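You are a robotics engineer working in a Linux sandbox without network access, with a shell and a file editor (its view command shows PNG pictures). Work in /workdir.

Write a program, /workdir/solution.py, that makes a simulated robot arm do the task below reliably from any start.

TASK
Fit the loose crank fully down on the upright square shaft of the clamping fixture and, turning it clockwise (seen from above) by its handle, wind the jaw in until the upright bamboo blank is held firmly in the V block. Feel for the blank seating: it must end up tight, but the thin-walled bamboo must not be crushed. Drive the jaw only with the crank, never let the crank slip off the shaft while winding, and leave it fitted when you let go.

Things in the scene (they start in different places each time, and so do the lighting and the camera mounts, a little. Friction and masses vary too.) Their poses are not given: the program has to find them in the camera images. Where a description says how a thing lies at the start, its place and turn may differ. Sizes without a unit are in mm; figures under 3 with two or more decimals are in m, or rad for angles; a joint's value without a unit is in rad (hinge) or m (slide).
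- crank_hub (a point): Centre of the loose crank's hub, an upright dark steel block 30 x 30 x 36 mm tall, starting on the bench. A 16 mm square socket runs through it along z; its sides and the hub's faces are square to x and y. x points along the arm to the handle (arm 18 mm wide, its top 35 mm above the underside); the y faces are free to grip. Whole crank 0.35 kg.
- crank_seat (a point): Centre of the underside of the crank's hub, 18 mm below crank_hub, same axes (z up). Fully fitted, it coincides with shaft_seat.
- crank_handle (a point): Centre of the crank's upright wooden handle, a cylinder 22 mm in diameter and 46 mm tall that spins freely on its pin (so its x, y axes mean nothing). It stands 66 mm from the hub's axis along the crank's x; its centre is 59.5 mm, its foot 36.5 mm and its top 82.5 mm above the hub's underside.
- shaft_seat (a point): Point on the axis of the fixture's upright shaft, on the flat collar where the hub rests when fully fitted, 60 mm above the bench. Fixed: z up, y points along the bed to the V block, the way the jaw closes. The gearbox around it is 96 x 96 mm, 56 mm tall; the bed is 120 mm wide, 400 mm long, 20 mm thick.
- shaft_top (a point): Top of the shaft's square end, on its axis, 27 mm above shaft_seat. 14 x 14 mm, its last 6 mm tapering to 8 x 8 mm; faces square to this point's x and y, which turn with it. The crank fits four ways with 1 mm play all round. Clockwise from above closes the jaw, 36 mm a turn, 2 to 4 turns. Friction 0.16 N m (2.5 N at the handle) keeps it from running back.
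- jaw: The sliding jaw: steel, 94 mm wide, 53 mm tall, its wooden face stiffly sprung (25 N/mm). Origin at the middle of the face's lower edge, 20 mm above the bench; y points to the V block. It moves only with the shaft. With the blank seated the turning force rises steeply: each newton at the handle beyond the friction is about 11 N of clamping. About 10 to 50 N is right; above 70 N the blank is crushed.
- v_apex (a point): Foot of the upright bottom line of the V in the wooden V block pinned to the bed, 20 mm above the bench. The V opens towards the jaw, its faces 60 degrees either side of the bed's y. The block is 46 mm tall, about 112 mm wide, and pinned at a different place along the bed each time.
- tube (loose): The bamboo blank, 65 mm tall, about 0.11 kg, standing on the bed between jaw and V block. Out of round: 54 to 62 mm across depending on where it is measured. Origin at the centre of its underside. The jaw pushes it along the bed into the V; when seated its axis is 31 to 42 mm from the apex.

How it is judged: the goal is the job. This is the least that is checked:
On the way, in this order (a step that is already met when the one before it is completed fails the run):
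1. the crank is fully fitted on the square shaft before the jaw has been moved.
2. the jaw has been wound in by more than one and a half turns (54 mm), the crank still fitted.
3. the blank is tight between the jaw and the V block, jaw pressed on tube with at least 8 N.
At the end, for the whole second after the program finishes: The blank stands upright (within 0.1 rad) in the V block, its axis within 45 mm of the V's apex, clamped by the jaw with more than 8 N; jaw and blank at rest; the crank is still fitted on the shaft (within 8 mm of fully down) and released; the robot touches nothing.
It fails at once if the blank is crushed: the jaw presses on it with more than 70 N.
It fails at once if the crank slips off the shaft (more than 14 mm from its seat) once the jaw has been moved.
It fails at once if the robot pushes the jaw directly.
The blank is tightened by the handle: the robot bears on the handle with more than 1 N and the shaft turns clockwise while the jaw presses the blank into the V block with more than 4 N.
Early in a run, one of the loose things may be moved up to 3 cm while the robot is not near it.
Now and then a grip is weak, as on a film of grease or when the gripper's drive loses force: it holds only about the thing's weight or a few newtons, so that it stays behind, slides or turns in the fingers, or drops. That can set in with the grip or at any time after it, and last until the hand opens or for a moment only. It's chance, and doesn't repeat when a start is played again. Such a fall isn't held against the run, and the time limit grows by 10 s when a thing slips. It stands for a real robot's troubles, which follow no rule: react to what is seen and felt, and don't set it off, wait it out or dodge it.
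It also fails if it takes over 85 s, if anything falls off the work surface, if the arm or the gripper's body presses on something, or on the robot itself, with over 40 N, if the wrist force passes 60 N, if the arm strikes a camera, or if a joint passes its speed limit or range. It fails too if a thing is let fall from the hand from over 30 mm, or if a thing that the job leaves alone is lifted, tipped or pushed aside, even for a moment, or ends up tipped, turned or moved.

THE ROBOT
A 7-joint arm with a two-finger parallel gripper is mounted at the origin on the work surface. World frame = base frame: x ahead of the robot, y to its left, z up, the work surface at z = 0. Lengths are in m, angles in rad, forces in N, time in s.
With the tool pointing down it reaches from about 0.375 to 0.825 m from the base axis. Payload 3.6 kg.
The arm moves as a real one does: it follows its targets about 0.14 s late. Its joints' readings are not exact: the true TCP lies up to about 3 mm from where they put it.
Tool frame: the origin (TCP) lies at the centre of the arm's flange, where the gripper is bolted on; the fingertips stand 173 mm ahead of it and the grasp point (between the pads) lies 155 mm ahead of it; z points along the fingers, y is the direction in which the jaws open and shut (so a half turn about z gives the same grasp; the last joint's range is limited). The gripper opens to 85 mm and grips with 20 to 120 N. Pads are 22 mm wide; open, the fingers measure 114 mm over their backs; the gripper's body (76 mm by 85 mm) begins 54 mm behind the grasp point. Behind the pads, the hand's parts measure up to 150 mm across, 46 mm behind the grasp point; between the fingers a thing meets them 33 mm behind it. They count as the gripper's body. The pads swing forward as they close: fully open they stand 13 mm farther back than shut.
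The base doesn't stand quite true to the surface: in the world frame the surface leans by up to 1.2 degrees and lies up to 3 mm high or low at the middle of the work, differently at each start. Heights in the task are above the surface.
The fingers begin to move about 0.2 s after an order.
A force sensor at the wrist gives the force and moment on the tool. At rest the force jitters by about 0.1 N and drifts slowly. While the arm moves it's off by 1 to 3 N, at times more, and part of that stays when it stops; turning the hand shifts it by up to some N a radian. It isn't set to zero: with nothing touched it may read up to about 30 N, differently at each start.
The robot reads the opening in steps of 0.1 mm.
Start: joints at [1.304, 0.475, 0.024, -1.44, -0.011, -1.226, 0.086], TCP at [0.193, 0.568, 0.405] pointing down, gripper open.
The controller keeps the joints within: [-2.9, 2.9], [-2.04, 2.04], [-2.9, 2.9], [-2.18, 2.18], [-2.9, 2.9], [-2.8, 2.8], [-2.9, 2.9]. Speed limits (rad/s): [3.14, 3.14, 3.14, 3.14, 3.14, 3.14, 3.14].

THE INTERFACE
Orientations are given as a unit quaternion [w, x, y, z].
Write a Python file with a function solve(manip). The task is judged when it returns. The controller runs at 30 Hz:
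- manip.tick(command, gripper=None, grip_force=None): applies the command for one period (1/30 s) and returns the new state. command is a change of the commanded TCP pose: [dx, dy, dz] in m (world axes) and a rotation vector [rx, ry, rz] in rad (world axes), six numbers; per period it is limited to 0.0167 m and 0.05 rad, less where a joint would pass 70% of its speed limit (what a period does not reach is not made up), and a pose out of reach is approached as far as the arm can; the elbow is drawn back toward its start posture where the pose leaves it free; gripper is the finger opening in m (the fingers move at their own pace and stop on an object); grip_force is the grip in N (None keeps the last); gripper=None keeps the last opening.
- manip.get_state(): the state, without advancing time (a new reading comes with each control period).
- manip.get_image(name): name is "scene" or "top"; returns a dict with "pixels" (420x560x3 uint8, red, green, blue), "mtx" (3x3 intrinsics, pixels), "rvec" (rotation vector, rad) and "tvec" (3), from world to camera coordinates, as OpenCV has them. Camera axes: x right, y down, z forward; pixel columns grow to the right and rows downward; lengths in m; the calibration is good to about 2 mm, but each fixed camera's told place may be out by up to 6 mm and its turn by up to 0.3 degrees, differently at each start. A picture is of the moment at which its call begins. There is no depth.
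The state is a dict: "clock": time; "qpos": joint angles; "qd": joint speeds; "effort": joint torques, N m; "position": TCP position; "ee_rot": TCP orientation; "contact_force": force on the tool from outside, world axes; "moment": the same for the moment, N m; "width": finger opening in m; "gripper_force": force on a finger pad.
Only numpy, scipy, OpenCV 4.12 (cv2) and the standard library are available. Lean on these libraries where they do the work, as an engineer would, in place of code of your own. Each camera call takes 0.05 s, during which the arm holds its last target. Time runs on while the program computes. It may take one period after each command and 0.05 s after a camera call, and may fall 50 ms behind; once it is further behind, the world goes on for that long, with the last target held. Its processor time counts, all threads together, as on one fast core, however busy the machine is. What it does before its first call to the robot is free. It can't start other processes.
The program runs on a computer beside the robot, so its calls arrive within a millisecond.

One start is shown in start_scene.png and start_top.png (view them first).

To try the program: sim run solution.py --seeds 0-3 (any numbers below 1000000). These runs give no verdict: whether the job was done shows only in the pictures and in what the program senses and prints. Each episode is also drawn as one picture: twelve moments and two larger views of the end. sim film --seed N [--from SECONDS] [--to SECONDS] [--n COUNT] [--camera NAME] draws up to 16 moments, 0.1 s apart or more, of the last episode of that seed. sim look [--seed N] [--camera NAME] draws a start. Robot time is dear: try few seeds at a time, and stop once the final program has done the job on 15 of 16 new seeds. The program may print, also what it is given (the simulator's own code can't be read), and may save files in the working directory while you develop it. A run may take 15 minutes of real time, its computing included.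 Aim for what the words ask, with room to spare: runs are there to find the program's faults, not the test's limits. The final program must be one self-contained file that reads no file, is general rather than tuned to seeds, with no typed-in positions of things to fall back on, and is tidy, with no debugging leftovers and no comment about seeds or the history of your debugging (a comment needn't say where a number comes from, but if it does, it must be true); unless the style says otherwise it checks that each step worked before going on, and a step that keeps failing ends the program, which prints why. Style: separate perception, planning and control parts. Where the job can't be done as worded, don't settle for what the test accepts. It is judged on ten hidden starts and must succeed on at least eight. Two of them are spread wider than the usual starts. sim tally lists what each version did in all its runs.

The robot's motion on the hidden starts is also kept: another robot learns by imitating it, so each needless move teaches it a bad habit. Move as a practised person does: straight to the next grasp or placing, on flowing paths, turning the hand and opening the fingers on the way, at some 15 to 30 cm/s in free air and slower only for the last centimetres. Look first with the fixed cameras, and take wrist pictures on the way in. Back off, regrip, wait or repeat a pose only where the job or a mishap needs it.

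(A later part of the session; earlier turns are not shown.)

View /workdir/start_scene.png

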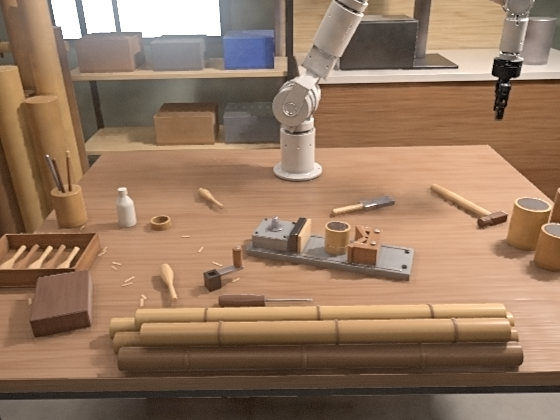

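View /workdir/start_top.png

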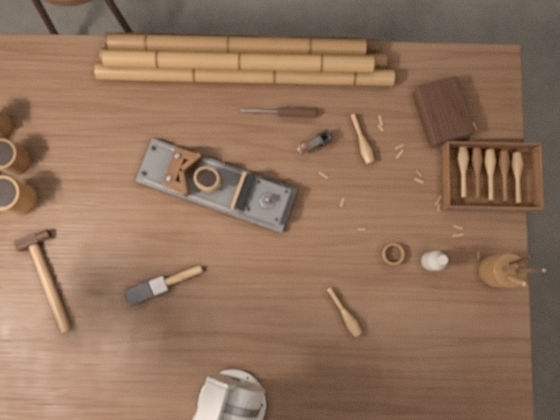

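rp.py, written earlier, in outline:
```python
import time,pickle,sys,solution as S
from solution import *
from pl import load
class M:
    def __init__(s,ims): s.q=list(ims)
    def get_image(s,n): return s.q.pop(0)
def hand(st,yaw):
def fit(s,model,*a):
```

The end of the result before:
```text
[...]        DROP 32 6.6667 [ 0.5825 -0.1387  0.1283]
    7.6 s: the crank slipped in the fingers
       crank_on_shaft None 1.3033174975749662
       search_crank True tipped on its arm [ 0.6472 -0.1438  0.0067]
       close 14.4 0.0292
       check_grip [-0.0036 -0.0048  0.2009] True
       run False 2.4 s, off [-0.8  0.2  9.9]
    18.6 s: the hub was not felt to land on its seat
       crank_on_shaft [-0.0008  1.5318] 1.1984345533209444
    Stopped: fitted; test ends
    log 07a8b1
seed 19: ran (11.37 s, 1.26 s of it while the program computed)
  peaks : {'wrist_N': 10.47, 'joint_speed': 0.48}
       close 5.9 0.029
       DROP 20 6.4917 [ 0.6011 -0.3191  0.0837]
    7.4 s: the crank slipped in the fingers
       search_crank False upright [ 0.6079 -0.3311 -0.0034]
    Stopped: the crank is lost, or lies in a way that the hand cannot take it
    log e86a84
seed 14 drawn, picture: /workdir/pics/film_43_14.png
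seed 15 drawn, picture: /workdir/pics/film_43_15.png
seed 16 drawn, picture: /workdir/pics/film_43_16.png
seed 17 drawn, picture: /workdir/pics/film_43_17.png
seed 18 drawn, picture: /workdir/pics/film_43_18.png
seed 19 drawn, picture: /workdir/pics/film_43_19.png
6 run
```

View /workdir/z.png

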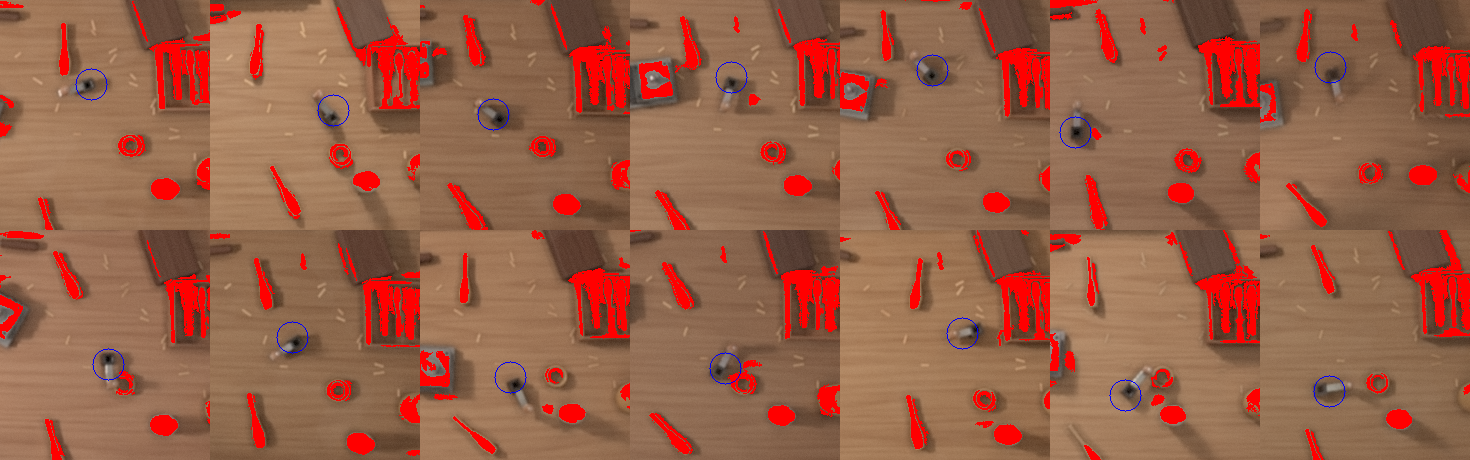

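```bash
cd /workdir; for n in 38bf99 c1c696 bbcd4a c508ad 07a8b1 e86a84; do cp data/run_$n.pkl data/d_$n.pkl; done; python3 - <<'E'
from rp import *
rows=[]
for n,p in (('c1c696',[.445,-.082,.02]),('c508ad',[.4965,-.16,.02]),('e86a84',[.6,-.31,.02])):
    D,I=load(f'data/d_{n}.pkl');k=[i for i,x in enumerate(I) if x[0]=='top'][1];r=[]
    for j in (k,k+1):
        v=View(I[j][0],I[j][2]);r.append(cv2.resize(cv2.getRectSubPix(v.pixels,(130,130),tuple(v.project(np.array(p)))),None,fx=3,fy=3,interpolation=cv2.INTER_CUBIC))
    rows.append(np.vstack(r))
    if n!='e86a84':
        k=(D['t']>10)&(D['t']<14.5);print(np.c_[D['t'],D['qpos'],D['p'],D['R'][:,:,2],D['f']-D['f'][k][0]][k][::8].round(2))
cv2.imwrite('z.png',np.hstack(rows)[...,::-1].clip(0,255).astype(np.uint8))
E
sim film --seed 17 --from 10 --to 15 --n 12
```

View /workdir/z.png

View /workdir/pics/film_43_17.png

```text
[[ 10.03   0.54   0.45  -0.09  -1.64   0.04  -1.06   1.67   0.51   0.21   0.2    0.    -0.    -1.     0.     0.     0.  ]
 [ 10.3    0.53   0.42  -0.08  -1.69   0.01  -0.98   1.57   0.51   0.2    0.19   0.06  -0.    -1.    -0.67   0.58   0.41]
 [ 10.57   0.51   0.33  -0.09  -1.89  -0.09  -0.75   1.32   0.5    0.16   0.19   0.2   -0.01  -0.98   0.94   1.47   0.45]
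 [ 10.83   0.58   0.24  -0.23  -2.14  -0.19  -0.46   1.03   0.47   0.09   0.17   0.35  -0.02  -0.94   1.18  -0.15   0.58]
 [ 11.1    0.9    0.31  -0.65  -2.18   0.18  -0.32   0.51   0.45   0.07   0.16   0.4   -0.    -0.92   0.01   0.86   0.33]
 [ 11.37   1.     0.41  -0.85  -2.18   0.68  -0.31  -0.07   0.43   0.05   0.14   0.43  -0.01  -0.9    0.79  -0.03   0.55]
 [ 11.63   0.97   0.5   -0.91  -2.18   1.04  -0.33  -0.47   0.43   0.04   0.12   0.44  -0.01  -0.9    0.67   1.11   1.3 ]
 [ 11.9    0.96   0.72  -1.07  -2.18   1.5   -0.54  -0.9    0.42   0.04   0.08   0.42  -0.01  -0.91  -0.33   0.9    0.58]
 [ 12.17   0.99   1.04  -1.31  -2.18   1.72  -0.89  -1.03   0.42   0.04   0.07   0.43  -0.02  -0.9  -16.76  -1.67  34.26]
 [ 12.43   1.11   1.11  -1.38  -2.06   1.63  -0.93  -0.77   0.46   0.09   0.09   0.43  -0.01  -0.9    1.84   4.85   1.07]
 [ 12.7    1.14   1.11  -1.41  -2.04   1.58  -0.94  -0.7    0.46   0.09   0.1    0.42  -0.02  -0.91   0.87   1.24  -0.86]
 [ 12.97   1.14   1.07  -1.47  -1.93   1.33  -1.09  -0.52   0.45   0.1    0.14   0.29  -0.01  -0.96   0.86   0.14  -0.56]
 [ 13.23   1.05   0.99  -1.42  -1.74   1.03  -1.3   -0.31   0.44   0.1    0.18   0.05  -0.01  -1.     1.08   0.59   1.01]
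 [ 13.5    0.95   0.92  -1.29  -1.6    0.84  -1.44  -0.18   0.44   0.09   0.21  -0.12  -0.01  -0.99   0.82  -0.77  -1.04]
 [ 13.77   0.93   0.84  -1.2   -1.57   0.74  -1.44  -0.1    0.44   0.09   0.22  -0.15  -0.01  -0.99   0.46   0.12  -0.95]
 [ 14.03   0.94   0.8   -1.09  -1.47   0.67  -1.45  -0.     0.47   0.14   0.23  -0.15  -0.02  -0.99   0.47   1.63  -0.63]
 [ 14.3    0.95   0.79  -0.94  -1.34   0.6   -1.47   0.07   0.5    0.21   0.24  -0.15  -0.04  -0.99   1.16   1.31  -0.59]]
[[10.19  0.38  0.44 -0.04 -1.65  0.02 -1.06  1.24  0.53  0.14  0.2  -0.   -0.   -1.    0.    0.    0.  ]
 [10.46  0.36  0.43 -0.03 -1.67  0.02 -1.02  1.18  0.53  0.14  0.2   0.02  0.01 -1.    0.16  0.3  -1.  ]
 [10.72  0.28  0.36 -0.01 -1.8   0.02 -0.85  0.88  0.53  0.1   0.19  0.12  0.04 -0.99  0.69  1.1   1.  ]
 [10.99  0.11  0.25  0.03 -2.    0.09 -0.61  0.36  0.51  0.04  0.18  0.27  0.09 -0.96  0.46  1.46  0.05]
 [11.26 -0.1   0.18  0.07 -2.14  0.3  -0.45 -0.22  0.48 -0.02  0.17  0.38  0.13 -0.92 -0.34  1.87  0.56]
 [11.52 -0.11  0.2  -0.09 -2.17  0.64 -0.42 -0.81  0.46 -0.05  0.16  0.44  0.14 -0.89 -0.58  1.62  1.13]
 [11.79 -0.06  0.29 -0.27 -2.18  0.98 -0.43 -1.29  0.45 -0.07  0.13  0.46  0.14 -0.87  0.11  0.88  0.5 ]
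 [12.06 -0.02  0.38 -0.35 -2.18  1.2  -0.46 -1.55  0.45 -0.07  0.1   0.47  0.15 -0.87  0.2   1.33  1.42]
 [12.32  0.02  0.49 -0.46 -2.18  1.43 -0.52 -1.79  0.45 -0.07  0.07  0.47  0.15 -0.87  0.78  1.6   0.66]
 [12.59  0.04  0.56 -0.52 -2.18  1.55 -0.57 -1.91  0.45 -0.07  0.05  0.47  0.15 -0.87 -0.31  1.45  0.83]
 [12.86  0.07  0.61 -0.57 -2.18  1.62 -0.61 -1.97  0.45 -0.07  0.04  0.47  0.15 -0.87  0.78  1.59  0.29]
 [13.12  0.07  0.61 -0.57 -2.18  1.63 -0.62 -1.98  0.45 -0.07  0.04  0.47  0.14 -0.87  0.18  1.59  0.74]
 [13.39  0.07  0.61 -0.57 -2.18  1.63 -0.62 -1.98  0.45 -0.07  0.04  0.47  0.14 -0.87  0.26  1.35  0.95]
 [13.66  0.07  0.61 -0.57 -2.18  1.63 -0.62 -1.98  0.45 -0.07  0.04  0.47  0.14 -0.87  0.28  1.23  0.76]
 [13.92  0.08  0.61 -0.58 -2.18  1.63 -0.62 -1.97  0.45 -0.07  0.04  0.47  0.14 -0.87  0.84  1.42  0.88]
 [14.19  0.17  0.56 -0.66 -2.16  1.41 -0.61 -1.71  0.43 -0.08  0.07  0.42  0.13 -0.9  -0.01  1.57  0.12]
 [14.46  0.47  0.57 -0.9  -2.03  0.99 -0.75 -1.18  0.42 -0.08  0.12  0.26  0.09 -0.96  0.59  1.29  0.46]]
picture: /workdir/pics/part_1_17.png
```

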